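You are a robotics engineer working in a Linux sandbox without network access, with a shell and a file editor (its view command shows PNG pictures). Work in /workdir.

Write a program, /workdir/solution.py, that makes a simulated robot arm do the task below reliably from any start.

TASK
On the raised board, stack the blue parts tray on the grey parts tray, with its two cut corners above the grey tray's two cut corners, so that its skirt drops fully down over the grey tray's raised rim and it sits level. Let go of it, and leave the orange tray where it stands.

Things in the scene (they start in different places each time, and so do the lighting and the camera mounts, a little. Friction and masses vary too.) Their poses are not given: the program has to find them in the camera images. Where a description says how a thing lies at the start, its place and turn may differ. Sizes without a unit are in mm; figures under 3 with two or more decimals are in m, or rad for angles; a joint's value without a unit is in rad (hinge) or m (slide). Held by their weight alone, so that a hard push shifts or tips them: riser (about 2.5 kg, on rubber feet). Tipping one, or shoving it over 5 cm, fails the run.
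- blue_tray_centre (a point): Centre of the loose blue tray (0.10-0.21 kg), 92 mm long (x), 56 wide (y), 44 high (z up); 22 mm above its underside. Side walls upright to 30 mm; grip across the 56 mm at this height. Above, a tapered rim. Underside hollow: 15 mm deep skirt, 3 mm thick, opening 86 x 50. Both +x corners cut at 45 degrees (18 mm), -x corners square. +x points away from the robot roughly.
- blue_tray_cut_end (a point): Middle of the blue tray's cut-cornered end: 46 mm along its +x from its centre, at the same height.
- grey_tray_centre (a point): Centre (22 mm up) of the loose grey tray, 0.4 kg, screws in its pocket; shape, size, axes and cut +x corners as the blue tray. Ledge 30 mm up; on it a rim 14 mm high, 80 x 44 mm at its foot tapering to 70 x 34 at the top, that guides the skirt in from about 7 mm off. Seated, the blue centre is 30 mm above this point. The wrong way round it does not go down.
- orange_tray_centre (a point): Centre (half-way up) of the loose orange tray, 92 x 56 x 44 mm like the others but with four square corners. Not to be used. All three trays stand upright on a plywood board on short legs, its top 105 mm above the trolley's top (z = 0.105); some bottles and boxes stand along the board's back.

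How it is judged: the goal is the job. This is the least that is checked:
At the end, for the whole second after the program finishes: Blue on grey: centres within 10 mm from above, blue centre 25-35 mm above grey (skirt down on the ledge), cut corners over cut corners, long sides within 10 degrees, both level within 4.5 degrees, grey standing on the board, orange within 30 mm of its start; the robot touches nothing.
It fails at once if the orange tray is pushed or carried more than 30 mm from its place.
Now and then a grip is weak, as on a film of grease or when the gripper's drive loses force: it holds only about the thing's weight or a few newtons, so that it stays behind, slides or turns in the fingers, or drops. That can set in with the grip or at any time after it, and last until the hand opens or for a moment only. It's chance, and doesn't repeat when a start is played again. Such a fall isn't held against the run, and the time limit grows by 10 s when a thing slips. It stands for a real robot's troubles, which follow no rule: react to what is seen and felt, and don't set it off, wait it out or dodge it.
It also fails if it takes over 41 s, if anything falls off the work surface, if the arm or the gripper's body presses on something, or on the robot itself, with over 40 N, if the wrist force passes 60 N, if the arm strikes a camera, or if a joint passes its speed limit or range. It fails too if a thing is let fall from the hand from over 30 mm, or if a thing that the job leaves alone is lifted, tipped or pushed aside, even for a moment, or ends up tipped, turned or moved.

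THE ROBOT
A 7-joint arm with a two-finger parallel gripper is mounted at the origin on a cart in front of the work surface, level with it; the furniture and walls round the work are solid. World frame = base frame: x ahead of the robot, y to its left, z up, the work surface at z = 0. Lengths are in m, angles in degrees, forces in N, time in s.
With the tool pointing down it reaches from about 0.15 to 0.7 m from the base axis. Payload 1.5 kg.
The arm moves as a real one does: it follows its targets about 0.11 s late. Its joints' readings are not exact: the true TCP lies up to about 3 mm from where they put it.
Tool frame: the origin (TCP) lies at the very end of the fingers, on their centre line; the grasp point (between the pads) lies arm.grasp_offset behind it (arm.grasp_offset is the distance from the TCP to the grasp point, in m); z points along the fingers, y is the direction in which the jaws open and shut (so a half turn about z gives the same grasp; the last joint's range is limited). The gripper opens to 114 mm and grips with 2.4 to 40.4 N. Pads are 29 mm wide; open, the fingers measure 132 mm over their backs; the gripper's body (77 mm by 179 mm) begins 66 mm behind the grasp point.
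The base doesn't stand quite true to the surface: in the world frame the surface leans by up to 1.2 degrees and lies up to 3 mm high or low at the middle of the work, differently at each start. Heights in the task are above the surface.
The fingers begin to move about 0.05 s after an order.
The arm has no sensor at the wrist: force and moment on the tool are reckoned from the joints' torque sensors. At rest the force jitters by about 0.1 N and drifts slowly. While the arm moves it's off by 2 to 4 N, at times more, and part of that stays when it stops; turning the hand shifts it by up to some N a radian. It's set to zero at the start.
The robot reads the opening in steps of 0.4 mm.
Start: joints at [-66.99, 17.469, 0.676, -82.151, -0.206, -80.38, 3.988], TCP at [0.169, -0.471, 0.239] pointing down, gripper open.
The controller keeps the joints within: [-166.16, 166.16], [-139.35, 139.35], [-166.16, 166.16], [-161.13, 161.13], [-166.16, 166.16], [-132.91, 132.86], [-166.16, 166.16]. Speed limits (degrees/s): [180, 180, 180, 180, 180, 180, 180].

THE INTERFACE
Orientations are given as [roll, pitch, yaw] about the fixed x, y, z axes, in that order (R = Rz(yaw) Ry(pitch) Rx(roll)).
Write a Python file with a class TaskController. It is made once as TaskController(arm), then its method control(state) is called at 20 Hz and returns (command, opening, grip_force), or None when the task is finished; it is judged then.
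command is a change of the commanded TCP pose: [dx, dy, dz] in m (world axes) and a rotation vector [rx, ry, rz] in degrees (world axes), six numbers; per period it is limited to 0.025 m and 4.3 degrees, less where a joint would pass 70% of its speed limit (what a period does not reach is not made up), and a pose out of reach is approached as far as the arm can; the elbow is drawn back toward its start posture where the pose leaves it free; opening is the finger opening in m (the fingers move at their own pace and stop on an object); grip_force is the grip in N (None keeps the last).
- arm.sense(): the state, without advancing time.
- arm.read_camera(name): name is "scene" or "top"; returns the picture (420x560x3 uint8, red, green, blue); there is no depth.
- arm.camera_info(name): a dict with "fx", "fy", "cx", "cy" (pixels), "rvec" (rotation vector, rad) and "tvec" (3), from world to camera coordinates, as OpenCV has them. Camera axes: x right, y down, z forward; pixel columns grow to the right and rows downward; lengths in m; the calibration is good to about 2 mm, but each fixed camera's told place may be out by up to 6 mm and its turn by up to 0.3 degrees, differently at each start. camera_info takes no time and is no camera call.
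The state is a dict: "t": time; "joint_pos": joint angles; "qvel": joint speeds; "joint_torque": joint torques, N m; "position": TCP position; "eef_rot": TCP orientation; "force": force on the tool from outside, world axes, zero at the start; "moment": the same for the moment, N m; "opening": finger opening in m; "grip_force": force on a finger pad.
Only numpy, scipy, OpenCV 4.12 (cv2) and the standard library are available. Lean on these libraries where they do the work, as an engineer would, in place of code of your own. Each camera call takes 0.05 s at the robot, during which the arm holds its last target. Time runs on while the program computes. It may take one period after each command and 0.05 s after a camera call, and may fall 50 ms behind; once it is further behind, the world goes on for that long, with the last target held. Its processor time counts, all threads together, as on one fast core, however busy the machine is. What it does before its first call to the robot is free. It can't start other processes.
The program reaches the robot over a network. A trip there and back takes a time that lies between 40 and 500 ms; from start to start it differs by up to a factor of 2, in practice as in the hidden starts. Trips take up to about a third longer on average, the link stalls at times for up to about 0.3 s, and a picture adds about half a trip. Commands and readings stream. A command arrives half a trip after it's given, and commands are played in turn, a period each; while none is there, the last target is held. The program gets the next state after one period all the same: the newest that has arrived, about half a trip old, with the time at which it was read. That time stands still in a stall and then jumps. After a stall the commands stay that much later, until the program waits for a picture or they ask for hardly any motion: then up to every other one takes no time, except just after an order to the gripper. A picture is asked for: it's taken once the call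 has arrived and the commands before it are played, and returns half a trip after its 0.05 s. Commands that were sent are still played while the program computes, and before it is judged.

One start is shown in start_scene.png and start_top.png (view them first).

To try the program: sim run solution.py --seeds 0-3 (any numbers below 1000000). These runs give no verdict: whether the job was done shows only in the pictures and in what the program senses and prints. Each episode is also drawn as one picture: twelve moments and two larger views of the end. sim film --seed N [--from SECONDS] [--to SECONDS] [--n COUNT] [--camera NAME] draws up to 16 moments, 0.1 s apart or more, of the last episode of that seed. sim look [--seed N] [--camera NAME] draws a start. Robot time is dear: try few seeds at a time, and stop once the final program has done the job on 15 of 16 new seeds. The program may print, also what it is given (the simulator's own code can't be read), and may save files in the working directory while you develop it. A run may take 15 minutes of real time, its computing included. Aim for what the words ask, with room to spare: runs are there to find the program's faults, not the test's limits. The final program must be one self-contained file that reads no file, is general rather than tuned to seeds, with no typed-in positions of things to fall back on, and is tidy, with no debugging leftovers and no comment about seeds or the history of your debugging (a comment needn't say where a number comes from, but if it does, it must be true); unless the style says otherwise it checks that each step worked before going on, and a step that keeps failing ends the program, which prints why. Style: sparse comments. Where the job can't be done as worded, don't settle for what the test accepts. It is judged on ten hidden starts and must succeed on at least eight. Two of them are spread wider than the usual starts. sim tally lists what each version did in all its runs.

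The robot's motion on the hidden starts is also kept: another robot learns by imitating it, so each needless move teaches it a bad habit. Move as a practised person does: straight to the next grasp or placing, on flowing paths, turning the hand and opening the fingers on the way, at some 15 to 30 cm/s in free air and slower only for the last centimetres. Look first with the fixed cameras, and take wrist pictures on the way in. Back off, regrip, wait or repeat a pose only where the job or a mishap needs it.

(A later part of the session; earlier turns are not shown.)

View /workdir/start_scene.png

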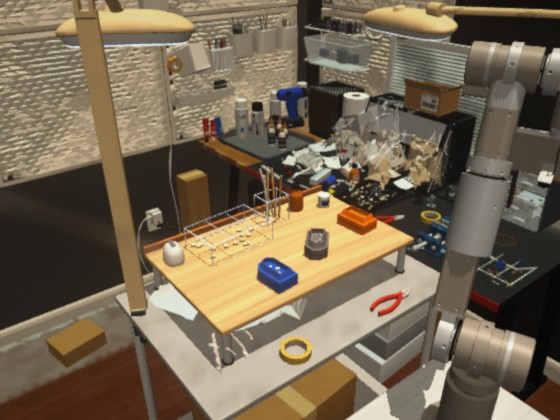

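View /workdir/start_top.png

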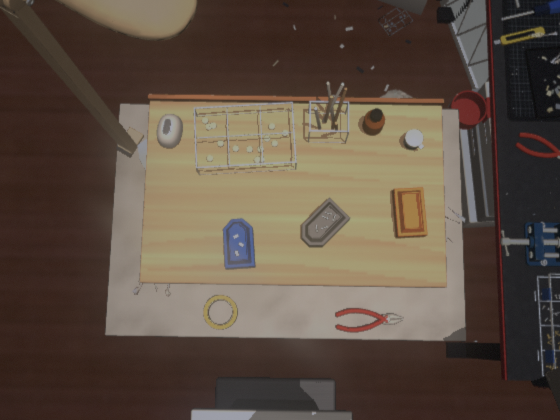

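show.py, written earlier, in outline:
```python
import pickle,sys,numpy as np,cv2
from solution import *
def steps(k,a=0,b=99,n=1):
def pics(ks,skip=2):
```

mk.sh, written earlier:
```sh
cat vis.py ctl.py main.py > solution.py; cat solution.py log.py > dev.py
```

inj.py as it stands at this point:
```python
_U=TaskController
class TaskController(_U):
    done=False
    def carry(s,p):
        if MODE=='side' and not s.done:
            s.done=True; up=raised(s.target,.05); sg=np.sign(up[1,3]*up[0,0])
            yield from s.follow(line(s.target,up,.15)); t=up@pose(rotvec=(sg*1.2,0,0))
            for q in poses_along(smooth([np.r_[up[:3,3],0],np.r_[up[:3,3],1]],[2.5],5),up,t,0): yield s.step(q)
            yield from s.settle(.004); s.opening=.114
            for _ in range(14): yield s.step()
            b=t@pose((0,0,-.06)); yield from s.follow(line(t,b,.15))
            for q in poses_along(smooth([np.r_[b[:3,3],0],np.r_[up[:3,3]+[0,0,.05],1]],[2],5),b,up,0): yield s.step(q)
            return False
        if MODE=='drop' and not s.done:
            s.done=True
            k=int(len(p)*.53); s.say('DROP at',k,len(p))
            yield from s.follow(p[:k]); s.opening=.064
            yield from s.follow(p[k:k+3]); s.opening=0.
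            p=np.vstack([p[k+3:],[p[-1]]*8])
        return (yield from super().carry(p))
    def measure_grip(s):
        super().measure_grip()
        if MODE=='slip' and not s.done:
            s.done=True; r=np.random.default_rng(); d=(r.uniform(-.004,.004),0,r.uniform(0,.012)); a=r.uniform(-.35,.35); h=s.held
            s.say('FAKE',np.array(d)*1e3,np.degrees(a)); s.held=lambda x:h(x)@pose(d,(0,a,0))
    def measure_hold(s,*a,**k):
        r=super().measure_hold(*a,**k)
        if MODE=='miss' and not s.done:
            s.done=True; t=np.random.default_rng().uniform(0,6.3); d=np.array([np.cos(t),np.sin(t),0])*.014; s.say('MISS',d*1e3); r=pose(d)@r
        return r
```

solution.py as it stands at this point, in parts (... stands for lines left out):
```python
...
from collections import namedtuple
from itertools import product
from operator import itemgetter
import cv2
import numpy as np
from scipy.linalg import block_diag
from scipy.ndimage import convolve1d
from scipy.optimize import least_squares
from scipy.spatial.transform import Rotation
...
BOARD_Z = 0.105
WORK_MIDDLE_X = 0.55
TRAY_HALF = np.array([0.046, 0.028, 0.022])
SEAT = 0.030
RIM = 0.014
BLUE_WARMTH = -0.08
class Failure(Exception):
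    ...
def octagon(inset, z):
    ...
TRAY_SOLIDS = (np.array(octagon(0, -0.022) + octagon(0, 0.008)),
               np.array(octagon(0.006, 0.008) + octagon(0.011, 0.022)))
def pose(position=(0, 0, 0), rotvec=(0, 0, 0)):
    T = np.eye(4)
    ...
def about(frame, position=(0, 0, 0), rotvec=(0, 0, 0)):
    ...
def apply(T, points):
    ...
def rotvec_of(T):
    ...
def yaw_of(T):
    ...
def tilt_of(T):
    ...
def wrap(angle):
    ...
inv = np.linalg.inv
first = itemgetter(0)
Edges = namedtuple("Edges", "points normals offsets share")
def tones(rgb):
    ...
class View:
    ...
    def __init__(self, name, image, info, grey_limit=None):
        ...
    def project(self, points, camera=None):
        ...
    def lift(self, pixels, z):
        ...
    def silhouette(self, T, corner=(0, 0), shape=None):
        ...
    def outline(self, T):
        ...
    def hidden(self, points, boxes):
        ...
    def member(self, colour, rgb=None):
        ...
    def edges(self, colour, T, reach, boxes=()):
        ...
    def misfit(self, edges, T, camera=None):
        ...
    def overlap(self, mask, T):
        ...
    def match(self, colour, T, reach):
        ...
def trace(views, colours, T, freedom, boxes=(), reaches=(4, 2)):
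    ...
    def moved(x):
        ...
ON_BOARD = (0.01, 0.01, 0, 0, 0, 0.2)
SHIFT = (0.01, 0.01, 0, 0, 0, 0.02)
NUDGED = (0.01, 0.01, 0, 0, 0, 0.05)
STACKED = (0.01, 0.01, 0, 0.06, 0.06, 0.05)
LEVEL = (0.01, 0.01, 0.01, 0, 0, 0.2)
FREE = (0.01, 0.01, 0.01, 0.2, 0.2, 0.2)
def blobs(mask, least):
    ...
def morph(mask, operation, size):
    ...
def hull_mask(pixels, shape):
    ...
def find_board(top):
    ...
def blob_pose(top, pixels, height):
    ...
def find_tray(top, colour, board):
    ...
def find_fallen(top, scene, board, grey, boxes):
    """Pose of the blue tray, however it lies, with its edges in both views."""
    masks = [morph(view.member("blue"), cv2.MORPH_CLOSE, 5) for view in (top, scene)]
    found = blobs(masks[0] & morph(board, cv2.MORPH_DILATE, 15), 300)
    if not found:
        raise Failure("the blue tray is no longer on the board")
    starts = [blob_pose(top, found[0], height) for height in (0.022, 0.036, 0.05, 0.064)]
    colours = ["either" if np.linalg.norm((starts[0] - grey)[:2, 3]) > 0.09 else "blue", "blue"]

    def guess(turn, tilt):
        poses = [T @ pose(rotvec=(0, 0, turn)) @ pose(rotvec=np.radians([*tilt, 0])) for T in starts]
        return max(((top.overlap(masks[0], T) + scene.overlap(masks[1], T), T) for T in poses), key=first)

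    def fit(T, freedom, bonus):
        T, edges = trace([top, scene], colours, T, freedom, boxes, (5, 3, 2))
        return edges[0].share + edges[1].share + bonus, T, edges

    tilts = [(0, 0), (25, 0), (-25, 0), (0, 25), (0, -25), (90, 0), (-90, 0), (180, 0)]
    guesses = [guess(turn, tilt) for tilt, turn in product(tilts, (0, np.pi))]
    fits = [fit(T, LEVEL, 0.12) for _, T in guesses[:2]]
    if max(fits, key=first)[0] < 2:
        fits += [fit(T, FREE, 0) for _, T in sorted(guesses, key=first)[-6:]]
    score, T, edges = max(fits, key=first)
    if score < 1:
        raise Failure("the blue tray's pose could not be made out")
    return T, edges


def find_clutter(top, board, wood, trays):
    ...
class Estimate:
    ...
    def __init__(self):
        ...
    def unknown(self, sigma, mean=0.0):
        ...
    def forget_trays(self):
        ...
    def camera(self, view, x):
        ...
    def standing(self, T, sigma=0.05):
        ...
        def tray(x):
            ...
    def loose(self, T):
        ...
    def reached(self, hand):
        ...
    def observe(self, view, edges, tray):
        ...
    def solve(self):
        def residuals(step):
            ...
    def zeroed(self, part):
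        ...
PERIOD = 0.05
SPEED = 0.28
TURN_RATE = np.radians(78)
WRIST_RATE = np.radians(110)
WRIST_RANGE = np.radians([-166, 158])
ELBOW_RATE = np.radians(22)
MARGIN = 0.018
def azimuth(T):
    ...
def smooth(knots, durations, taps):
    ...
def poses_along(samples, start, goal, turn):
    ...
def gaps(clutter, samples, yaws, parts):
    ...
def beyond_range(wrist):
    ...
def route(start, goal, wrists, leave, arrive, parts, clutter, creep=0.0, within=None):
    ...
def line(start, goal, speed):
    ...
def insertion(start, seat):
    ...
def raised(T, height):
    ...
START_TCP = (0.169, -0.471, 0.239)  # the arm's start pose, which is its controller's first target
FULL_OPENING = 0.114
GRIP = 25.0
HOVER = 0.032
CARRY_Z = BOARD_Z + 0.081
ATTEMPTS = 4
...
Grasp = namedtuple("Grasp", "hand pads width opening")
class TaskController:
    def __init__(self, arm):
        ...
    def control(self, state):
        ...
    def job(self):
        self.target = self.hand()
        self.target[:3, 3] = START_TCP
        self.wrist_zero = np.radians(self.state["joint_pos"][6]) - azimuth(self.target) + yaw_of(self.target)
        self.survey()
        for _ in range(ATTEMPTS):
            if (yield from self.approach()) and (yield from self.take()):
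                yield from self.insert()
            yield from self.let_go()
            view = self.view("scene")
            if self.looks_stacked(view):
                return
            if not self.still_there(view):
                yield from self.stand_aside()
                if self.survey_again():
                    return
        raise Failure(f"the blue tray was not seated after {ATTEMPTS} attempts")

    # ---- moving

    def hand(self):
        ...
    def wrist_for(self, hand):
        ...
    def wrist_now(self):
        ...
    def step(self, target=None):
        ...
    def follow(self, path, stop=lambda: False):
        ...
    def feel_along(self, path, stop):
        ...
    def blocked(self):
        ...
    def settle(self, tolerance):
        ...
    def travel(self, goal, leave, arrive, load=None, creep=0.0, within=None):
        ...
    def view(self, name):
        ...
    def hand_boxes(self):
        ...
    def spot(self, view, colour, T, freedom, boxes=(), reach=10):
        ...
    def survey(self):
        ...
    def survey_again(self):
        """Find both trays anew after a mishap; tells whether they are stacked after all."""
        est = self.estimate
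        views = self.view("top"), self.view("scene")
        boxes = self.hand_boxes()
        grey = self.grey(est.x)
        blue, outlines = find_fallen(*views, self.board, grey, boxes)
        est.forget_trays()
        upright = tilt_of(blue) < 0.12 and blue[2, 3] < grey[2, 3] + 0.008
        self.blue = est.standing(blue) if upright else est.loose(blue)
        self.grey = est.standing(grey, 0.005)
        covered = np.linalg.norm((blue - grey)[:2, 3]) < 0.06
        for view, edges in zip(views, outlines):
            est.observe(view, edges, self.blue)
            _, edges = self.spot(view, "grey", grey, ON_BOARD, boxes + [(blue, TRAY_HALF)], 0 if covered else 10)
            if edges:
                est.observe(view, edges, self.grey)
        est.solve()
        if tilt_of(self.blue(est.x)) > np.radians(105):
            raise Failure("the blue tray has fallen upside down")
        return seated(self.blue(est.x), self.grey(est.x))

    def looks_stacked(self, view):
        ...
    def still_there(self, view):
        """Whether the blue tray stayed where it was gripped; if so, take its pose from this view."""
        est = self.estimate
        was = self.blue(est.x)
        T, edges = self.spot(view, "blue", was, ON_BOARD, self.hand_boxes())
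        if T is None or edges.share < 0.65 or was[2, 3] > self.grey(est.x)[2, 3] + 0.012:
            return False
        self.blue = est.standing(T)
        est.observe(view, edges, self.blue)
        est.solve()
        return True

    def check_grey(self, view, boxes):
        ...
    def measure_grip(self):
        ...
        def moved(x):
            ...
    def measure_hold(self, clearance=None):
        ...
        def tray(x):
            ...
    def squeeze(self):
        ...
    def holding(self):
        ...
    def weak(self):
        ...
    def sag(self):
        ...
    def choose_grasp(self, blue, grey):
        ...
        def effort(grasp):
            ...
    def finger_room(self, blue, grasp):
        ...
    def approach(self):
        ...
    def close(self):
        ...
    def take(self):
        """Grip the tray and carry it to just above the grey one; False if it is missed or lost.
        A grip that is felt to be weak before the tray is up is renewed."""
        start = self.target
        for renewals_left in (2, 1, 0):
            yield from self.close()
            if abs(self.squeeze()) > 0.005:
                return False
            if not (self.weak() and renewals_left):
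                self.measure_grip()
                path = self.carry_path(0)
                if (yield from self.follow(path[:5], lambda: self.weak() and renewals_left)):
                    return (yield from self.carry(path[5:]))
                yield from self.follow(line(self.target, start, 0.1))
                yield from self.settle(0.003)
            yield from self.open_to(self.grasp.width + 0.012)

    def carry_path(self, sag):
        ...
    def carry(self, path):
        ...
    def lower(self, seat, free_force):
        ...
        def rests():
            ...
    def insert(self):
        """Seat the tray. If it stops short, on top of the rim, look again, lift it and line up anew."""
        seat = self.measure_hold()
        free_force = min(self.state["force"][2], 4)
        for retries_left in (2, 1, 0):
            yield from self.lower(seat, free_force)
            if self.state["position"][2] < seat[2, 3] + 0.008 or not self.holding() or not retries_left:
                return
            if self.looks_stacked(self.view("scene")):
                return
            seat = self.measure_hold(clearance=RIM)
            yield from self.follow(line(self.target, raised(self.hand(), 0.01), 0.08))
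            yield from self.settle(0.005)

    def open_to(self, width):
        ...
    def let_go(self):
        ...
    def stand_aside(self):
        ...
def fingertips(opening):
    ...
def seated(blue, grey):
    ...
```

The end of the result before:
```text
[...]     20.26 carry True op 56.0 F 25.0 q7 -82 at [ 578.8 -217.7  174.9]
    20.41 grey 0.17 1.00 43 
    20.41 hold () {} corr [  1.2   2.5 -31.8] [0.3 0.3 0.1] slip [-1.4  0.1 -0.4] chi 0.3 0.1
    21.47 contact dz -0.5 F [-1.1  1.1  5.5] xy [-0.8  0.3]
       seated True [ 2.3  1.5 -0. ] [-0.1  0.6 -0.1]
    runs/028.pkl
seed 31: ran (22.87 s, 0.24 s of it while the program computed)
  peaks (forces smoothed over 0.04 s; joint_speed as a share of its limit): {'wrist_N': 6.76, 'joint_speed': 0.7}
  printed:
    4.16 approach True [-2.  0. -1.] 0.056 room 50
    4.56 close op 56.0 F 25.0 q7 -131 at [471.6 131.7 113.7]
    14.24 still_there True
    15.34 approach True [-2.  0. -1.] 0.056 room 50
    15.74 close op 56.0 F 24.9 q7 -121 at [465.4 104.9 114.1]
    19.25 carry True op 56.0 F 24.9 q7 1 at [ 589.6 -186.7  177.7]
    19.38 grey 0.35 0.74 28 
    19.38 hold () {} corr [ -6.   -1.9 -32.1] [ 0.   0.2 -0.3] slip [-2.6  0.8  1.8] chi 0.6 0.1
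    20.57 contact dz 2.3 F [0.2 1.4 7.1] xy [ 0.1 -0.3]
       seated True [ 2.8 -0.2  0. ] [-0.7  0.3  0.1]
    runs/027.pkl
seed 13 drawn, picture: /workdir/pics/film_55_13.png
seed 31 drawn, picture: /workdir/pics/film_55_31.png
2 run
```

```bash
cd /workdir; sed -i 's/up=raised(s.target,.05)/up=raised(s.target,.095)/; s/sg\*1.2,/sg*1.6,/; s/\[2.5\]/[3.5]/; s/,\[2\],5)/,[3],5)/' inj.py; sh mk.sh; sim run dev_side.py --seeds 13,19 | grep -v spot
```

```text
seed 13: ran (29.13 s, 0.38 s of it while the program computed)
  peaks (forces smoothed over 0.04 s; joint_speed as a share of its limit): {'wrist_N': 7.08, 'joint_speed': 0.48}
  printed:
    3.45 approach True [-2.  0. -1.] 0.056 room 50
    3.86 close op 56.0 F 24.9 q7 52 at [468.6  61.6 114.7]
    14.20 still_there False
       seated False [386.  240.3 -25.7] [ 81.6 -44.3 -46. ]
    16.82 again [483.7 231.7 134.1] tilt 90
    21.24 approach True [0. 0. 2.] 0.092 room 50
    21.78 close op 92.1 F 24.9 q7 67 at [481.8 237.9 125.5]
    25.35 carry True op 92.1 F 24.9 q7 17 at [ 589.8 -212.4  183.4]
    25.65 grey 0.29 1.00 38 
    25.65 hold () {} corr [  3.2  -1.2 -28.9] [ 0.1 -0.2  0.3] slip [-0.2 -1.9  5.9] chi 0.3 0.2
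    26.87 contact dz -0.1 F [-4.1  1.5  5.6] xy [ 2.  -0.4]
       seated True [2.7 0.8 0. ] [0.  0.7 0.2]
    runs/029.pkl
seed 19: ran (27.33 s, 0.58 s of it while the program computed)
  peaks (forces smoothed over 0.04 s; joint_speed as a share of its limit): {'wrist_N': 30.83, 'joint_speed': 0.36}
  printed:
    2.84 approach True [-2.  0. -1.] 0.056 room 50
    3.25 close op 56.0 F 24.9 q7 -32 at [ 538.2 -228.8  112.2]
    13.23 still_there True
    14.53 approach True [-2.  0. -1.] 0.056 room 50
    14.93 close op 56.0 F 24.9 q7 -38 at [ 555.7 -276.1  112.5]
    17.45 carry True op 56.0 F 24.9 q7 -94 at [466.8 103.2 177.4]
    17.59 grey 1.22 0.82 42 MOVED
    17.59 hold () {} corr [ -3.6  12.5 -44.4] [-0.2  0.5 -4.5] slip [-4.7 11.4  2.3] chi 17.7 0.1
    18.35 contact dz 26.3 F [-0.6 -0.7 14.5] xy [0.1 0.5]
       seated False [-28.8 -22.4  -0.1] [-1.7  2.4  0.9]
    18.63 grey 0.23 0.84 42 
    18.63 hold () {'clearance': 0.014} corr [-11.1   7.  -15.8] [4.5 2.3 0.4] slip [-7.5  3.2  4.4] chi 14.0 3.2
    20.17 contact dz 17.1 F [ 0.   1.3 11.6] xy [1.  1.3]
       seated False [-17.1 -15.   -0. ] [-1.   1.3  2.7]
    20.45 grey 0.14 0.81 39 
    20.45 hold () {'clearance': 0.014} corr [ -2.7  -0.3 -14.5] [3.9 2.3 0.5] slip [-6.4  4.1  8.9] chi 14.0 15.4
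    21.98 contact dz 15.3 F [-1.2 -4.7 18.9] xy [ 1.8 -2.3]
       seated False [ 3.9 18.8  0. ] [-2.2  1.9 -4.5]
    22.93 still_there False
    26.01 again [ 549.1 -274.4  125.3] tilt 0
    Stopped: the blue tray is no longer on the board
    runs/030.pkl
seed 13 drawn, picture: /workdir/pics/film_57_13.png
seed 19 drawn, picture: /workdir/pics/film_57_19.png
2 run
```

View /workdir/pics/film_57_19.png

```bash
cd /workdir; python3 -c "
from show import *
spots([29,30])"
```

View /workdir/a.png

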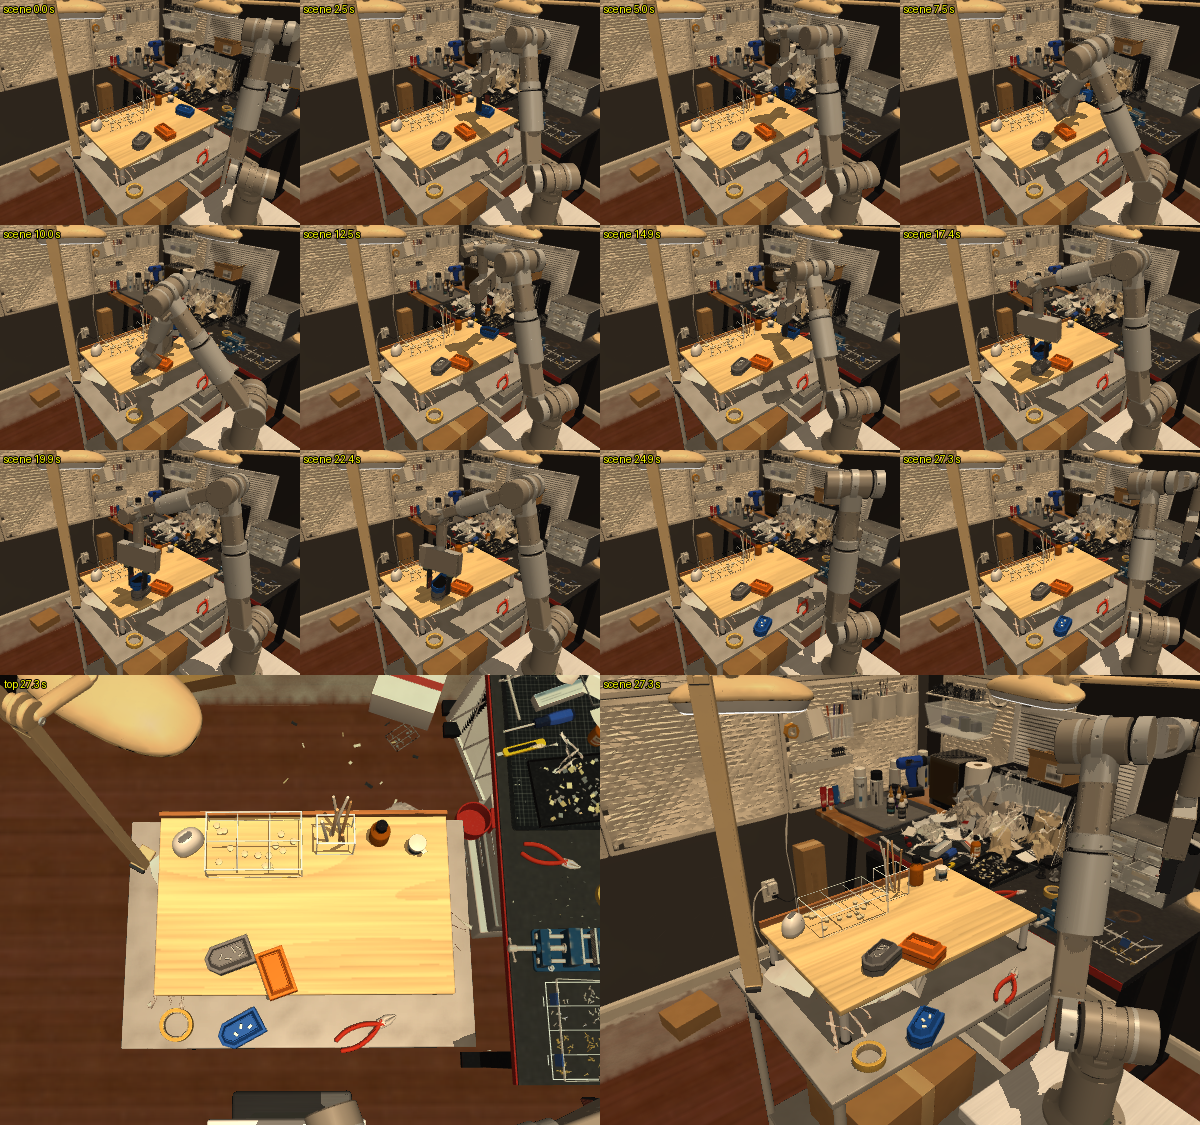

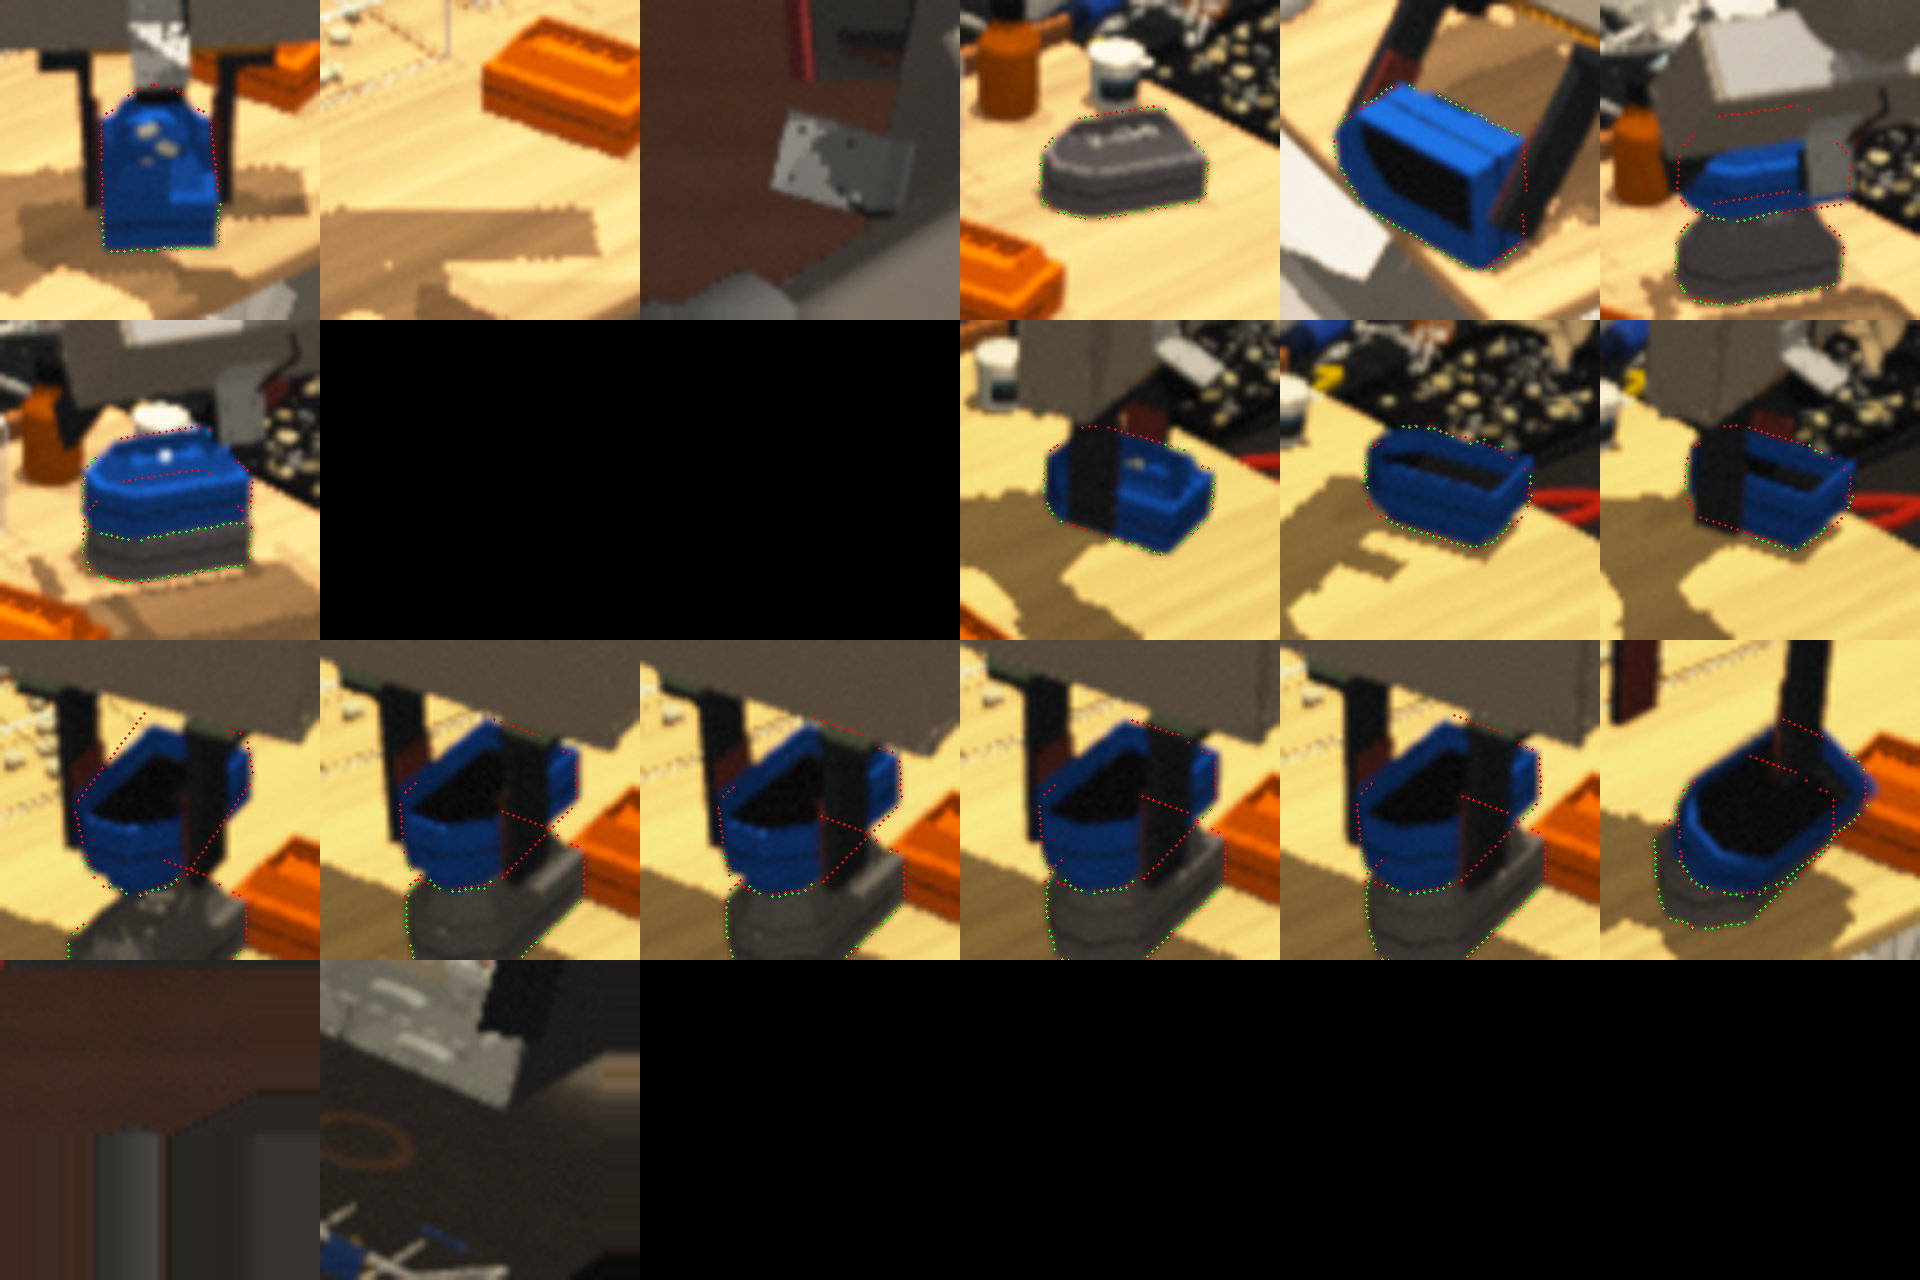

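```bash
cd /workdir; python3 - <<'E'
s=open('vis.py').read()
def rep(a,b):
    global s
    assert a in s,a
    s=s.replace(a,b)
rep('''could not be made out")
''','''could not be made out")
    black_underside = (top.rgb[top.silhouette(T) > 0].max(1) < 36).mean() > 0.3
    if black_underside or tilt_of(T) > np.radians(105):
        raise Failure("the blue tray has fallen upside down")
''')
open('vis.py','w').write(s)
s=open('main.py').read()
rep('''        if tilt_of(self.blue(est.x)) > np.radians(105):
            raise Failure("the blue tray has fallen upside down")
''','')
rep('''        if T is None or edges.share < 0.65 or was[2, 3] > self.grey(est.x)[2, 3] + 0.012:
            return False
''','''        stood = tilt_of(was) < 0.1 and was[2, 3] < self.grey(est.x)[2, 3] + 0.012
        if not stood or T is None or edges.share < 0.65 or np.linalg.norm((T - was)[:3, 3]) > 0.018:
            return False
''')
rep('''            if self.looks_stacked(view):
                return
            if not self.still_there(view):
                yield from self.stand_aside()
                if self.survey_again():
                    return
        raise Failure(f"the blue tray was not seated after {ATTEMPTS} attempts")
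''','''            if self.looks_stacked(view):
                break
            print("The blue tray is not seen on its seat; looking for it.")
            if not self.still_there(view):
                yield from self.stand_aside()
                if self.survey_again():
                    break
        else:
            raise Failure(f"the blue tray was not seated after {ATTEMPTS} attempts")
        print("The blue tray is seated on the grey one.")
''')
rep('''            yield from self.open_to(self.grasp.width + 0.012)''','''            print("The grip is weak; gripping again.")
            yield from self.open_to(self.grasp.width + 0.012)''')
rep('''            seat = self.measure_hold(clearance=RIM)''','''            print("The tray has caught on the rim; lining it up again.")
            seat = self.measure_hold(clearance=RIM)''')
open('main.py','w').write(s)
E
sh mk.sh; python3 -c "
import pickle,numpy as np
from solution import *
L=pickle.load(open('runs/030.pkl','rb'));s=[s for s in L['spots'] if s[2]=='blue' and s[3] is not None][-1];n,i,info,_=L['pics'][s[0]];v=View(n,i,info);v.camera=s[5]
print(np.percentile(v.rgb[v.silhouette(s[3])>0].max(1),[5,20,35,50,80]))
import glob
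print(max(((lambda t:(t.rgb[morph(t.member('blue')&find_board(t)[0],cv2.MORPH_OPEN,7)].max(1)<36).mean())(View('top',d['top'],d['top_info']))) for d in [pickle.load(open(f,'rb')) for f in glob.glob('data/*')]))
"; awk 'length>120{print FILENAME":"FNR}' solution.py; python3 -m pyflakes solution.py; cat solution.py | sed -n '270,$p'
```

```text
[15.   17.   21.55 39.   77.  ]
0.0
solution.py:497
    return hull_mask(cv2.findNonZero(filled * frame), mask.shape), wood


def blob_pose(top, pixels, height):
    """Level pose at a patch's middle, `height` above the board, with x along its length."""
    points = top.lift(pixels, BOARD_Z + height)
    axis = np.linalg.eigh(np.cov(points[:, :2].T))[1][:, 1]
    return pose(points.mean(0), (0, 0, np.arctan2(axis[1], axis[0])))


def find_tray(top, colour, board):
    """Pose of an upright tray in the top view, with its edges."""
    mask = top.member(colour) & board
    if colour == "blue":
        mask = morph(mask, cv2.MORPH_CLOSE, 7)
    best = None
    for pixels in blobs(morph(mask, cv2.MORPH_OPEN, 13), 500)[:3]:
        for turn in (0, np.pi):
            start = blob_pose(top, pixels, TRAY_HALF[2]) @ pose(rotvec=(0, 0, turn))
            # A blue wall in warm light can look grey, but it still differs from the wood.
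            T, (edges,) = trace([top], ["either"], top.match(colour, start, 8), ON_BOARD)
            if best is None or edges.share > best[1].share:
                best = T, edges
        if best[1].share > 0.85:
            break
    if best is None or best[1].share < 0.55:
        raise Failure(f"the {colour} tray was not found")
    return best


def find_fallen(top, scene, board, grey, boxes):
    """Pose of the blue tray, however it lies, with its edges in both views."""
    masks = [morph(view.member("blue"), cv2.MORPH_CLOSE, 5) for view in (top, scene)]
    found = blobs(masks[0] & morph(board, cv2.MORPH_DILATE, 15), 300)
    if not found:
        raise Failure("the blue tray is no longer on the board")
    starts = [blob_pose(top, found[0], height) for height in (0.022, 0.036, 0.05, 0.064)]
    colours = ["either" if np.linalg.norm((starts[0] - grey)[:2, 3]) > 0.09 else "blue", "blue"]

    def guess(turn, tilt):
        poses = [T @ pose(rotvec=(0, 0, turn)) @ pose(rotvec=np.radians([*tilt, 0])) for T in starts]
        return max(((top.overlap(masks[0], T) + scene.overlap(masks[1], T), T) for T in poses), key=first)

    def fit(T, freedom, bonus):
        T, edges = trace([top, scene], colours, T, freedom, boxes, (5, 3, 2))
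        return edges[0].share + edges[1].share + bonus, T, edges

    tilts = [(0, 0), (25, 0), (-25, 0), (0, 25), (0, -25), (90, 0), (-90, 0), (180, 0)]
    guesses = [guess(turn, tilt) for tilt, turn in product(tilts, (0, np.pi))]
    fits = [fit(T, LEVEL, 0.12) for _, T in guesses[:2]]
    if max(fits, key=first)[0] < 2:
        fits += [fit(T, FREE, 0) for _, T in sorted(guesses, key=first)[-6:]]
    score, T, edges = max(fits, key=first)
    if score < 1:
        raise Failure("the blue tray's pose could not be made out")
    black_underside = (top.rgb[top.silhouette(T) > 0].max(1) < 36).mean() > 0.3
    if black_underside or tilt_of(T) > np.radians(105):
        raise Failure("the blue tray has fallen upside down")
    return T, edges


def find_clutter(top, board, wood, trays):
    """Tops of columns that cover everything else on the board, with a height for each kind of thing."""
    taken = morph(sum(top.silhouette(T) for T in trays), cv2.MORPH_DILATE, 9)
    free = morph(board, cv2.MORPH_ERODE, 15) & ~taken
    amber = np.log(top.brightness / top.rgb[..., 2])
    warm = morph(free & (amber > np.median(amber[board]) + 0.14), cv2.MORPH_OPEN, 5)
    other = warm | free & (top.warmth < wood - 0.085)
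    orange = np.zeros(board.shape, bool)
    for pixels in blobs(warm, 700):
        orange |= hull_mask(pixels, board.shape)
    other &= ~morph(orange, cv2.MORPH_DILATE, 9)
    bottle = other & morph(warm & other, cv2.MORPH_DILATE, 15)
    solid = morph(morph(other, cv2.MORPH_OPEN, 13), cv2.MORPH_DILATE, 7)
    dark = free & ~solid & ~bottle & (top.brightness < 0.9 * np.median(top.brightness[board]))
    tools = np.zeros(board.shape, np.uint8)
    for pixels in blobs(morph(dark & other, cv2.MORPH_OPEN, 3), 12):
        tools[pixels[:, 1], pixels[:, 0]] = 1
    reach = cv2.distanceTransform(1 - tools, cv2.DIST_L2, 3)
    columns = []
    for mask, heights in ((orange, [0.044]), (other, [0.055]), (bottle | other & (reach < 30), [0.08]),
                          (dark & (reach < 10), [0.115, 0.15])):
        for height in heights:
            points = top.lift(np.argwhere(mask)[:, ::-1], BOARD_Z + height)
            cells = np.round(points[:, :2] / 0.008) @ [1000, 1]
            columns.append(points[np.unique(cells, return_index=True)[1]])
    return np.vstack(columns)


class Estimate:
    """Joint least-squares estimate of the cameras' errors, the board's lean and the trays' poses."""

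    def __init__(self):
        self.x = self.mean = np.zeros(0)
        self.spread = self.covariance = np.zeros((0, 0))
        self.terms = []
        self.cameras = {name: self.unknown([0.003] * 3 + [0.0026] * 3) for name in ("top", "scene")}
        self.board = self.unknown([0.002, 0.01, 0.01])

    def unknown(self, sigma, mean=0.0):
        mean = mean + np.zeros(len(sigma))
        self.x, self.mean = np.r_[self.x, mean], np.r_[self.mean, mean]
        self.spread = block_diag(self.spread, np.diag(sigma))
        return slice(len(self.x) - len(sigma), len(self.x))

    def forget_trays(self):
        """Keep only what has been learnt of the cameras and the board."""
        n = self.board.stop
        self.x = self.mean = self.x[:n]
        self.spread = np.linalg.cholesky(self.covariance[:n, :n])
        self.terms = []

    def camera(self, view, x):
        error = x[self.cameras[view.name]]
        return pose(error[:3], error[3:]) @ view.told

    def standing(self, T, sigma=0.05):
        """Add a tray that stands on the board near pose T; gives its pose as a function of x."""
        own = self.unknown([sigma, sigma, 10 * sigma], [T[0, 3], T[1, 3], yaw_of(T)])

        def tray(x):
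            (px, py, yaw), (rise, roll, pitch) = x[own], x[self.board]
            z = BOARD_Z + TRAY_HALF[2] + rise + roll * py - pitch * (px - WORK_MIDDLE_X)
            return pose((px, py, z), (roll, pitch, 0)) @ pose(rotvec=(0, 0, yaw))
        return tray

    def loose(self, T):
        """Add a tray that lies anyhow near pose T."""
        own = self.unknown([0.01] * 3 + [0.1] * 3)
        return lambda x: T @ pose(x[own][:3], x[own][3:])

    def reached(self, hand):
        """Add the hand's true pose where its joints put it at `hand`, as a function of x."""
        own = self.unknown([0.001] * 3)
        return lambda x: pose(x[own]) @ hand

    def observe(self, view, edges, tray):
        self.terms.append(lambda x: view.misfit(edges, tray(x), self.camera(view, x)) / 1.1)

    def solve(self):
        def residuals(step):
            x = self.x + self.spread @ step
            return np.concatenate([prior + step] + [term(x) for term in self.terms])

        prior = np.linalg.solve(self.spread, self.x - self.mean)
        fit = least_squares(residuals, np.zeros(len(prior)), x_scale=20.0, max_nfev=3, ftol=0.05)
        self.x = self.x + self.spread @ fit.x
        self.covariance = self.spread @ inv(fit.jac.T @ fit.jac) @ self.spread.T

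    def zeroed(self, part):
        """How unlikely it is that these unknowns are zero (chi-square), and the estimate if they are."""
        pull = np.linalg.solve(self.covariance[part, part], self.x[part])
        return self.x[part] @ pull, self.x - self.covariance[:, part] @ pull


# ---------------------------------------------------------------- paths

PERIOD = 0.05
SPEED = 0.28
TURN_RATE = np.radians(78)
WRIST_RATE = np.radians(110)
WRIST_RANGE = np.radians([-166, 158])
ELBOW_RATE = np.radians(22)
MARGIN = 0.018


def azimuth(T):
    return np.arctan2(T[1, 3], T[0, 3])


def smooth(knots, durations, taps):
    """Samples, one a period, along straight legs between knots, with the corners rounded."""
    times = np.r_[0, np.cumsum(np.maximum(durations, 1e-6))]
    t = np.arange(-(taps // 2) + 1, np.ceil(times[-1] / PERIOD) + taps // 2 + 1) * PERIOD
    samples = np.column_stack([np.interp(t, times, k) for k in np.transpose(knots)])
    window = np.hanning(taps + 2)[1:-1]
    return convolve1d(samples, window / window.sum(), axis=0, mode="nearest")


def poses_along(samples, start, goal, turn):
    """Hand poses for samples (x, y, z, share of the turn); the turn is about the vertical."""
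    share = samples[:, 3:]
    rest = rotvec_of(inv(start) @ pose(rotvec=(0, 0, -turn)) @ goal)
    poses = np.tile(np.eye(4), (len(samples), 1, 1))
    poses[:, :3, :3] = (Rotation.from_rotvec(share * [0, 0, turn]).as_matrix() @ start[:3, :3]
                        @ Rotation.from_rotvec(share * rest).as_matrix())
    poses[:, :3, 3] = samples[:, :3]
    return poses


def gaps(clutter, samples, yaws, parts):
    """Least distance from each clutter column to the parts (middle x, half sizes x and y, underside)."""
    d = clutter[:, None] - samples[:, :3]
    c, s = np.cos(yaws), np.sin(yaws)
    along, across = d[..., 0] * c + d[..., 1] * s, np.abs(d[..., 1] * c - d[..., 0] * s)
    return np.min([np.maximum(np.maximum(np.abs(along - x) - a, across - b), under - d[..., 2]).min(1)
                   for x, a, b, under in parts], 0)


def beyond_range(wrist):
    return abs(wrist - np.clip(wrist, *WRIST_RANGE))


def route(start, goal, wrists, leave, arrive, parts, clutter, creep=0.0, within=None):
    """The quickest smooth path that rises to height `leave`, comes down from height `arrive` and
    keeps clear of the clutter, while the last joint goes from wrists[0] to wrists[1].
    Detours stay inside the polygon `within`. The last `creep` metres are slow, and so is any
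    turning that the elbow has to do for the last joint."""
    a, b = start[:3, 3], goal[:3, 3]
    span = (b - a)[:2]
    side = np.array([-span[1], span[0], 0]) / max(np.linalg.norm(span), 0.1)
    turn = azimuth(goal) - azimuth(start) - (wrists[1] - wrists[0])
    spin = max(abs(turn) / TURN_RATE, abs(wrists[1] - wrists[0]) / WRIST_RATE)
    excess = min(beyond_range(wrists[1]), abs(turn))
    free = 1 - excess / max(abs(turn), 1e-6)
    s = np.linspace(0, 1, 7)[:, None]
    speeds = np.r_[0.2, [SPEED] * 6, 0.17, 0.06]
    timings = (s, np.minimum(2 * s, 1), np.maximum(2 * s - 1, 0))
    options = []
    for level, bow, timing in product((0, 0.093, 0.11, 0.18), (0, 0.03, -0.03, 0.06, -0.06, 0.1, -0.1), range(3)):
        up = np.r_[a[:2], max(a[2], leave, BOARD_Z + level)]
        down = np.r_[b[:2], max(b[2], arrive, BOARD_Z + level)]
        across = up + s * (down - up) + 4 * s * (1 - s) * bow * side
        if bow and not 0.27 < np.linalg.norm(across[3, :2]) < 0.65:
            continue
        if bow and within is not None and cv2.pointPolygonTest(within, tuple(across[3, :2]), True) < 0.045:
            continue
        knots = np.vstack([np.r_[a, 0], np.c_[across, free * timings[timing]], np.r_[b + [0, 0, creep], 1], np.r_[b, 1]])
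        legs = np.diff(knots, axis=0)
        durations = np.maximum(np.linalg.norm(legs[:, :3], axis=1) / speeds, legs[:, 3] * spin)
        durations[-2] = max(durations[-2], excess / ELBOW_RATE)
        cost = durations.sum() + 3 * (up[2] + down[2] + abs(bow)) + 0.1 * bool(timing)
        options.append((cost, knots, durations))
    near = clutter[np.linalg.norm(clutter[:, :2] - (a + b)[:2] / 2, axis=1) < np.linalg.norm(span) / 2 + 0.18]
    yaw = yaw_of(start)
    allowed = np.minimum(gaps(near, np.array([a, b]), np.array([yaw, yaw + turn]), parts), MARGIN)
    best = None
    for cost, knots, durations in sorted(options, key=first):
        if best and cost > best[0]:
            break
        samples = smooth(knots, durations, 9)
        breach = np.max(allowed - gaps(near, samples[::2], yaw + turn * samples[::2, 3], parts), initial=0)
        cost += 500 * max(breach - 0.003, 0)
        if best is None or cost < best[0]:
            best = cost, samples
    return poses_along(best[1], start, goal, turn)


def line(start, goal, speed):
    distance = np.linalg.norm((goal - start)[:3, 3])
    duration = max(distance / speed, np.linalg.norm(rotvec_of(inv(start) @ goal)) / TURN_RATE)
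    return poses_along(smooth([np.r_[start[:3, 3], 0], np.r_[goal[:3, 3], 1]], [duration], 5), start, goal, 0)


def insertion(start, seat):
    """Line up above the rim, slide down it, and creep on a little past the expected seat."""
    heights = [RIM + 0.009, 0, -0.009]
    knots = np.array([np.r_[start[:3, 3], 0]] + [np.r_[raised(seat, h)[:3, 3], 1] for h in heights])
    durations = np.linalg.norm(np.diff(knots[:, :3], axis=0), axis=1) / [0.05, 0.04, 0.016]
    durations[0] = max(durations[0], np.linalg.norm(rotvec_of(inv(start) @ seat)) / ELBOW_RATE)
    return poses_along(smooth(knots, durations, 3), start, seat, 0)


def raised(T, height):
    return pose((0, 0, height)) @ T


# ---------------------------------------------------------------- the job

START_TCP = (0.169, -0.471, 0.239)  # the arm's start pose, which is its controller's first target
FULL_OPENING = 0.114
GRIP = 25.0
HOVER = 0.032
CARRY_Z = BOARD_Z + 0.081
ATTEMPTS = 4

# In the tray's frame: the hand, and a frame between the pads with y along the jaws and z up the tray.
Grasp = namedtuple("Grasp", "hand pads width opening")


class TaskController:
    def __init__(self, arm):
        self.arm = arm
        self.state = self.target = None
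        self.stale = 0
        self.opening = FULL_OPENING
        self.estimate = Estimate()
        self.grey_limits = {}
        self.body_z = arm.grasp_offset + 0.066
        self.body = [(0, 0.039, 0.09, self.body_z), (-0.055, 0.025, 0.02, self.body_z)]
        self.steps = self.job()

    def control(self, state):
        self.stale = self.stale + 1 if self.state and state["t"] <= self.state["t"] else 0
        self.state = state
        try:
            return next(self.steps, None)
        except Failure as failure:
            print("Stopped:", failure)
            return None

    def job(self):
        self.target = self.hand()
        self.target[:3, 3] = START_TCP
        self.wrist_zero = np.radians(self.state["joint_pos"][6]) - azimuth(self.target) + yaw_of(self.target)
        self.survey()
        for _ in range(ATTEMPTS):
            if (yield from self.approach()) and (yield from self.take()):
                yield from self.insert()
            yield from self.let_go()
            view = self.view("scene")
            if self.looks_stacked(view):
                break
            print("The blue tray is not seen on its seat; looking for it.")
            if not self.still_there(view):
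                yield from self.stand_aside()
                if self.survey_again():
                    break
        else:
            raise Failure(f"the blue tray was not seated after {ATTEMPTS} attempts")
        print("The blue tray is seated on the grey one.")

    # ---- moving

    def hand(self):
        return pose(self.state["position"], Rotation.from_euler("xyz", self.state["eef_rot"], degrees=True).as_rotvec())

    def wrist_for(self, hand):
< truncated lines 332-411 >
....45 and len(edges.points) >= 12 else (None, None)

    def survey(self):
        """Find the board, both trays and the clutter, and reconcile the two cameras."""
        est = self.estimate
        top, scene = self.view("top"), self.view("scene")
        self.board, wood = find_board(top)
        top.grey_limit = wood - 0.085
        found = {colour: find_tray(top, colour, self.board) for colour in ("blue", "grey")}
        grey_patch = (scene.silhouette(found["grey"][0]) > 0) & ~scene.member("blue")
        scene.grey_limit = np.percentile(scene.warmth[grey_patch], 30) + 0.13
        self.grey_limits = {"top": top.grey_limit, "scene": scene.grey_limit}
        self.blue, self.grey = (est.standing(T) for T, _ in found.values())
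        for tray, (colour, (T, edges)) in zip((self.blue, self.grey), found.items()):
            est.observe(top, edges, tray)
            _, edges = self.spot(scene, colour, T, SHIFT, reach=12)
            if edges:
                est.observe(scene, edges, tray)
        est.solve()
        top.camera = est.camera(top, est.x)
        corners = cv2.convexHull(cv2.findNonZero(self.board.astype(np.uint8)))[:, 0]
        self.board_outline = top.lift(corners, BOARD_Z)[:, :2].astype(np.float32)
        self.clutter = find_clutter(top, self.board, wood, [self.blue(est.x), self.grey(est.x)])

    def survey_again(self):
        """Find both trays anew after a mishap; tells whether they are stacked after all."""
        est = self.estimate
        views = self.view("top"), self.view("scene")
        boxes = self.hand_boxes()
        grey = self.grey(est.x)
        blue, outlines = find_fallen(*views, self.board, grey, boxes)
        est.forget_trays()
        upright = tilt_of(blue) < 0.12 and blue[2, 3] < grey[2, 3] + 0.008
        self.blue = est.standing(blue) if upright else est.loose(blue)
        self.grey = est.standing(grey, 0.005)
        covered = np.linalg.norm((blue - grey)[:2, 3]) < 0.06
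        for view, edges in zip(views, outlines):
            est.observe(view, edges, self.blue)
            _, edges = self.spot(view, "grey", grey, ON_BOARD, boxes + [(blue, TRAY_HALF)], 0 if covered else 10)
            if edges:
                est.observe(view, edges, self.grey)
        est.solve()
        return seated(self.blue(est.x), self.grey(est.x))

    def looks_stacked(self, view):
        grey = self.grey(self.estimate.x)
        boxes = self.hand_boxes()
        blue, _ = self.spot(view, "blue", grey @ pose((0, 0, SEAT)), STACKED, boxes)
        if blue is None:
            return False
        nudged, _ = self.spot(view, "grey", grey, SHIFT, boxes + [(blue, TRAY_HALF)], 0)
        return seated(blue, grey if nudged is None else nudged)

    def still_there(self, view):
        """Whether the blue tray stayed where it was gripped; if so, take its pose from this view."""
        est = self.estimate
        was = self.blue(est.x)
        T, edges = self.spot(view, "blue", was, ON_BOARD, self.hand_boxes())
        stood = tilt_of(was) < 0.1 and was[2, 3] < self.grey(est.x)[2, 3] + 0.012
        if not stood or T is None or edges.share < 0.65 or np.linalg.norm((T - was)[:3, 3]) > 0.018:
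            return False
        self.blue = est.standing(T)
        est.observe(view, edges, self.blue)
        est.solve()
        return True

    def check_grey(self, view, boxes):
        """Take the grey tray's pose from this view if it has clearly been pushed."""
        was = self.grey(self.estimate.x)
        T, edges = self.spot(view, "grey", was, NUDGED, boxes, 0)
        if edges and edges.share > 0.7 and np.abs(view.misfit(edges, was)).mean() > 0.7:
            self.grey = self.estimate.standing(T)
            self.estimate.observe(view, edges, self.grey)

    def measure_grip(self):
        """Learn where the tray sits in the hand. The jaws centre and square it, but leave its
        height, its pitch and its place along them as they were."""
        est = self.estimate
        view = self.view("scene")
        reached, before, grasp = est.reached(self.hand()), self.blue, self.grasp
        offset = est.unknown([0.006, 0.0004, 0.004, 0.005, 0.03, 0.007])
        self.held = held = lambda x: inv(grasp.hand) @ about(grasp.pads, x[offset][:3], x[offset][3:])
        slack = np.array([0.0008, 0.0004, 0.005]) * (1 if tilt_of(before(est.x)) < 0.1 else 5)

        def moved(x):
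            T = inv(before(x) @ grasp.pads) @ reached(x) @ held(x) @ grasp.pads
            return np.array([T[0, 3], T[2, 3], T[0, 2]]) / slack

        est.terms.append(moved)
        _, edges = self.spot(view, "blue", self.hand() @ inv(grasp.hand), SHIFT, self.hand_boxes(), 6)
        if edges:
            est.observe(view, edges, lambda x: reached(x) @ held(x))
        est.solve()

    def measure_hold(self, clearance=None):
        """Look at the tray in the hand, where it may have slid or turned; gives the hand pose that
        seats it. `clearance` is the tray's height above its seat, where touch has told it."""
        est = self.estimate
        view = self.view("scene")
        hand, boxes = self.hand(), self.hand_boxes()
        reached = est.reached(hand)
        sag = self.sag()
        slip = est.unknown([0.005, 0.008, 0.3], [0, -sag, 0])
        shift, pitch = slice(slip.start, slip.stop - 1), slice(slip.stop - 1, slip.stop)
        held, pads = self.held, self.grasp.pads

        def tray(x):
            return reached(x) @ held(x) @ about(pads, (x[slip][0], 0, x[slip][1]), (0, x[slip][2], 0))

        expected = tray(est.x)
        freedom = np.r_[SHIFT[:3], 0.01 + 0.2 * np.abs(pads[:3, 1])]
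        best = None
        for turned in (0, 0.25, -0.25, 0.5, -0.5, 0.8, -0.8):
            T, edges = self.spot(view, "blue", expected @ about(pads, rotvec=(0, turned, 0)), freedom, boxes, 12)
            if edges and (best is None or edges.share > best[1].share + 0.05):
                best = T, edges
            if best and best[1].share > 0.8:
                break
        if best:
            est.x[pitch] = rotvec_of(inv(expected) @ best[0]) @ pads[:3, 1]
            est.observe(view, best[1], tray)
        self.check_grey(view, boxes + [(best[0] if best else expected, TRAY_HALF)])
        if clearance:
            grey = self.grey
            est.terms.append(lambda x: [((tray(x) - grey(x))[2, 3] - SEAT - clearance) / 0.002])
        est.solve()
        x = est.x
        if est.zeroed(pitch)[0] < 3 and not sag:
            x = est.zeroed(slip if est.zeroed(shift)[0] < 8 and not clearance else pitch)[1]
        return self.grey(x) @ pose((0, 0, SEAT)) @ inv(tray(x)) @ hand

    # ---- the steps

    def squeeze(self):
        """How much narrower the opening is than the tray's walls."""
        return self.grasp.width - self.state["opening"]

    def holding(self):
        return self.squeeze() < 0.028

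    def weak(self):
        return self.state["grip_force"] < 0.7 * GRIP

    def sag(self):
        """How far the tray has slid down, if the fingers have run up onto its narrower rim."""
        return np.interp(self.squeeze(), [0.012, 0.022], [0.02, 0.034]) if self.squeeze() > 0.006 else 0.0

    def choose_grasp(self, blue, grey):
        """Grip across the middle, the way round that needs less turning. Where the tray has rolled
        over or the fingers lack room, grip off the middle or by the ends."""
        def effort(grasp):
            pick, place = blue @ grasp.hand, grey @ grasp.hand
            wrists = self.wrist_for(pick), self.wrist_for(place)
            turning = abs(wrists[0] - self.wrist_now()) / 2 + abs(wrists[1] - wrists[0])
            awkward = 25 * sum(map(beyond_range, wrists)) + 3 * max(pick[2, 0], 0) + 60 * max(abs(pick[2, 1]) - 0.25, 0)
            unusual = 200 * abs(grasp.pads[0, 3]) + 12 * abs(grasp.pads[0, 1])
            return turning + awkward + unusual + 2500 * max(0.002 - self.finger_room(blue, grasp), 0)

        height = -0.001 if tilt_of(blue) < 0.1 else 0.002
        places = [(pose((x, 0, height)), 2 * TRAY_HALF[1]) for x in (-0.002, 0.012, -0.015, -0.027)]
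        places.append((pose((0, 0, height), (0, 0, np.pi / 2)), 2 * TRAY_HALF[0]))
        grasps = []
        for (pads, width), half_turn in product(places, ((np.pi, 0, 0), (0, np.pi, 0))):
            # The hand leans so as to share a steep tilt between picking and placing.
            up = (blue @ pads)[2]
            steep = np.arctan2(up[0], up[2])
            lean = pose(rotvec=(0, steep / 2 if abs(steep) > 0.35 else 0, 0))
            hand = pads @ lean @ pose((0, 0, -self.arm.grasp_offset), half_turn)
            grasps.append(Grasp(hand, pads, width, min(width + 0.026, FULL_OPENING)))
        return min(grasps, key=effort)

    def finger_room(self, blue, grasp):
        """Least distance from the open fingertips to the clutter and the grey tray."""
        top_of_grey = np.array(list(product(np.linspace(-0.042, 0.042, 11), np.linspace(-0.024, 0.024, 7), [0.012])))
        columns = np.vstack([self.clutter, apply(self.grey(self.estimate.x), top_of_grey)])
        columns = columns[np.linalg.norm(columns[:, :2] - blue[:2, 3], axis=1) < 0.1]
        d = apply(blue @ grasp.hand, fingertips(grasp.opening))[:, None] - columns
        return np.min(np.maximum(np.linalg.norm(d[..., :2], axis=2) - 0.007, d[..., 2]), initial=0.05)

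    def approach(self):
        """Bring the open fingers round the blue tray; False if they come down on something."""
        blue = self.blue(self.estimate.x)
        self.grasp = self.choose_grasp(blue, self.grey(self.estimate.x))
        self.opening = self.grasp.opening
        goal = blue @ self.grasp.hand
        if tilt_of(blue) < 0.1 and self.finger_room(blue, self.grasp) > 0.003:
            free = yield from self.follow(self.travel(goal, 0, goal[2, 3] + 0.065, creep=0.01), self.blocked)
        else:
            above = goal @ pose((0, 0, -0.05))
            yield from self.follow(self.travel(above, 0, above[2, 3] + 0.02)[:-2])
            free = yield from self.feel_along(line(self.target, goal, 0.045), self.blocked)
        if free and (yield from self.settle(0.005)):
            return True
        self.clutter = np.vstack([self.clutter, apply(self.hand(), fingertips(self.opening))])
        return False

    def close(self):
        self.opening = 0.0
        at_tray = 0
        for _ in range(25):
            yield self.step()
            at_tray += self.squeeze() > -0.003 and not self.stale
            if not self.weak() or at_tray > 5:
                return

    def take(self):
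        """Grip the tray and carry it to just above the grey one; False if it is missed or lost.
        A grip that is felt to be weak before the tray is up is renewed."""
        start = self.target
        for renewals_left in (2, 1, 0):
            yield from self.close()
            if abs(self.squeeze()) > 0.005:
                return False
            if not (self.weak() and renewals_left):
                self.measure_grip()
                path = self.carry_path(0)
                if (yield from self.follow(path[:5], lambda: self.weak() and renewals_left)):
                    return (yield from self.carry(path[5:]))
                yield from self.follow(line(self.target, start, 0.1))
                yield from self.settle(0.003)
            print("The grip is weak; gripping again.")
            yield from self.open_to(self.grasp.width + 0.012)

    def carry_path(self, sag):
        x = self.estimate.x
        seat = self.grey(x) @ pose((0, 0, SEAT)) @ inv(self.held(x))
        leave = max(CARRY_Z, self.blue(x)[2, 3] + 0.025) + 0.03 * np.sin(tilt_of(self.blue(x)))
        load = (0, 0.048, self.grasp.width / 2 + 0.009, -0.01 - sag)
        return self.travel(raised(seat, HOVER + sag), leave + sag, CARRY_Z + sag, load, within=self.board_outline)

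    def carry(self, path):
        """Follow the path, and go on higher if the tray slides down; False if it drops."""
        sag = 0.0
        while not (yield from self.follow(path, lambda: self.sag() > sag + 0.008 or not self.holding())):
            if not self.holding():
                return False
            sag = self.sag()
            path = self.carry_path(sag)
        yield from self.settle(0.003)
        return self.holding()

    def lower(self, seat, free_force):
        """Go down until the tray is felt to rest. Above the seat it takes more, to ride down the rim."""
        def rests():
            needed = 4.5 if self.state["position"][2] < seat[2, 3] + 0.005 else 11
            return self.state["force"][2] - free_force > needed or not self.holding()

        path = insertion(self.target, seat)
        yield from self.feel_along([*path] + [path[-1]] * 5, rests)

    def insert(self):
        """Seat the tray. If it stops short, on top of the rim, look again, lift it and line up anew."""
        seat = self.measure_hold()
        free_force = min(self.state["force"][2], 4)
        for retries_left in (2, 1, 0):
            yield from self.lower(seat, free_force)
            if self.state["position"][2] < seat[2, 3] + 0.008 or not self.holding() or not retries_left:
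                return
            if self.looks_stacked(self.view("scene")):
                return
            print("The tray has caught on the rim; lining it up again.")
            seat = self.measure_hold(clearance=RIM)
            yield from self.follow(line(self.target, raised(self.hand(), 0.01), 0.08))
            yield from self.settle(0.005)

    def open_to(self, width):
        self.opening = width
        for _ in range(20):
            yield self.step()
            if self.squeeze() < -0.005:
                return

    def let_go(self):
        """Open the hand and lift it clear of the trays."""
        yield from self.open_to(self.grasp.opening)
        clear = max(BOARD_Z + 0.1 - self.target[2, 3], 0)
        yield from self.follow(line(self.target, raised(self.target, clear), 0.18))
        yield from self.settle(0.012)

    def stand_aside(self):
        """Move toward the start pose until both cameras see the trays."""
        x = self.estimate.x
        here, home = self.target[:3, 3], np.array(START_TCP)
        y = min(here[1], self.blue(x)[1, 3], self.grey(x)[1, 3]) - 0.2
        spot = pose(here + min((y - here[1]) / (home[1] - here[1]), 1) * (home - here))
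        yaw = self.wrist_zero + azimuth(spot) - np.clip(self.wrist_now(), -2.5, 2.5)
        goal = spot @ pose(rotvec=(0, 0, yaw)) @ pose(rotvec=(np.pi, 0, 0))
        yield from self.follow(self.travel(goal, 0, 0))
        yield from self.settle(0.02)


def fingertips(opening):
    """Points along the ends of both fingers, in the hand's frame."""
    y = opening / 2 + 0.0045
    return np.array(list(product(np.linspace(-0.012, 0.012, 4), (-y, y), [0])))


def seated(blue, grey):
    off = inv(grey @ pose((0, 0, SEAT))) @ blue
    return (np.abs(off[:2, 3]).max() < 0.0075 and abs(off[2, 3]) < 0.005
            and tilt_of(off) < np.radians(6) and abs(yaw_of(off)) < np.radians(9))
```

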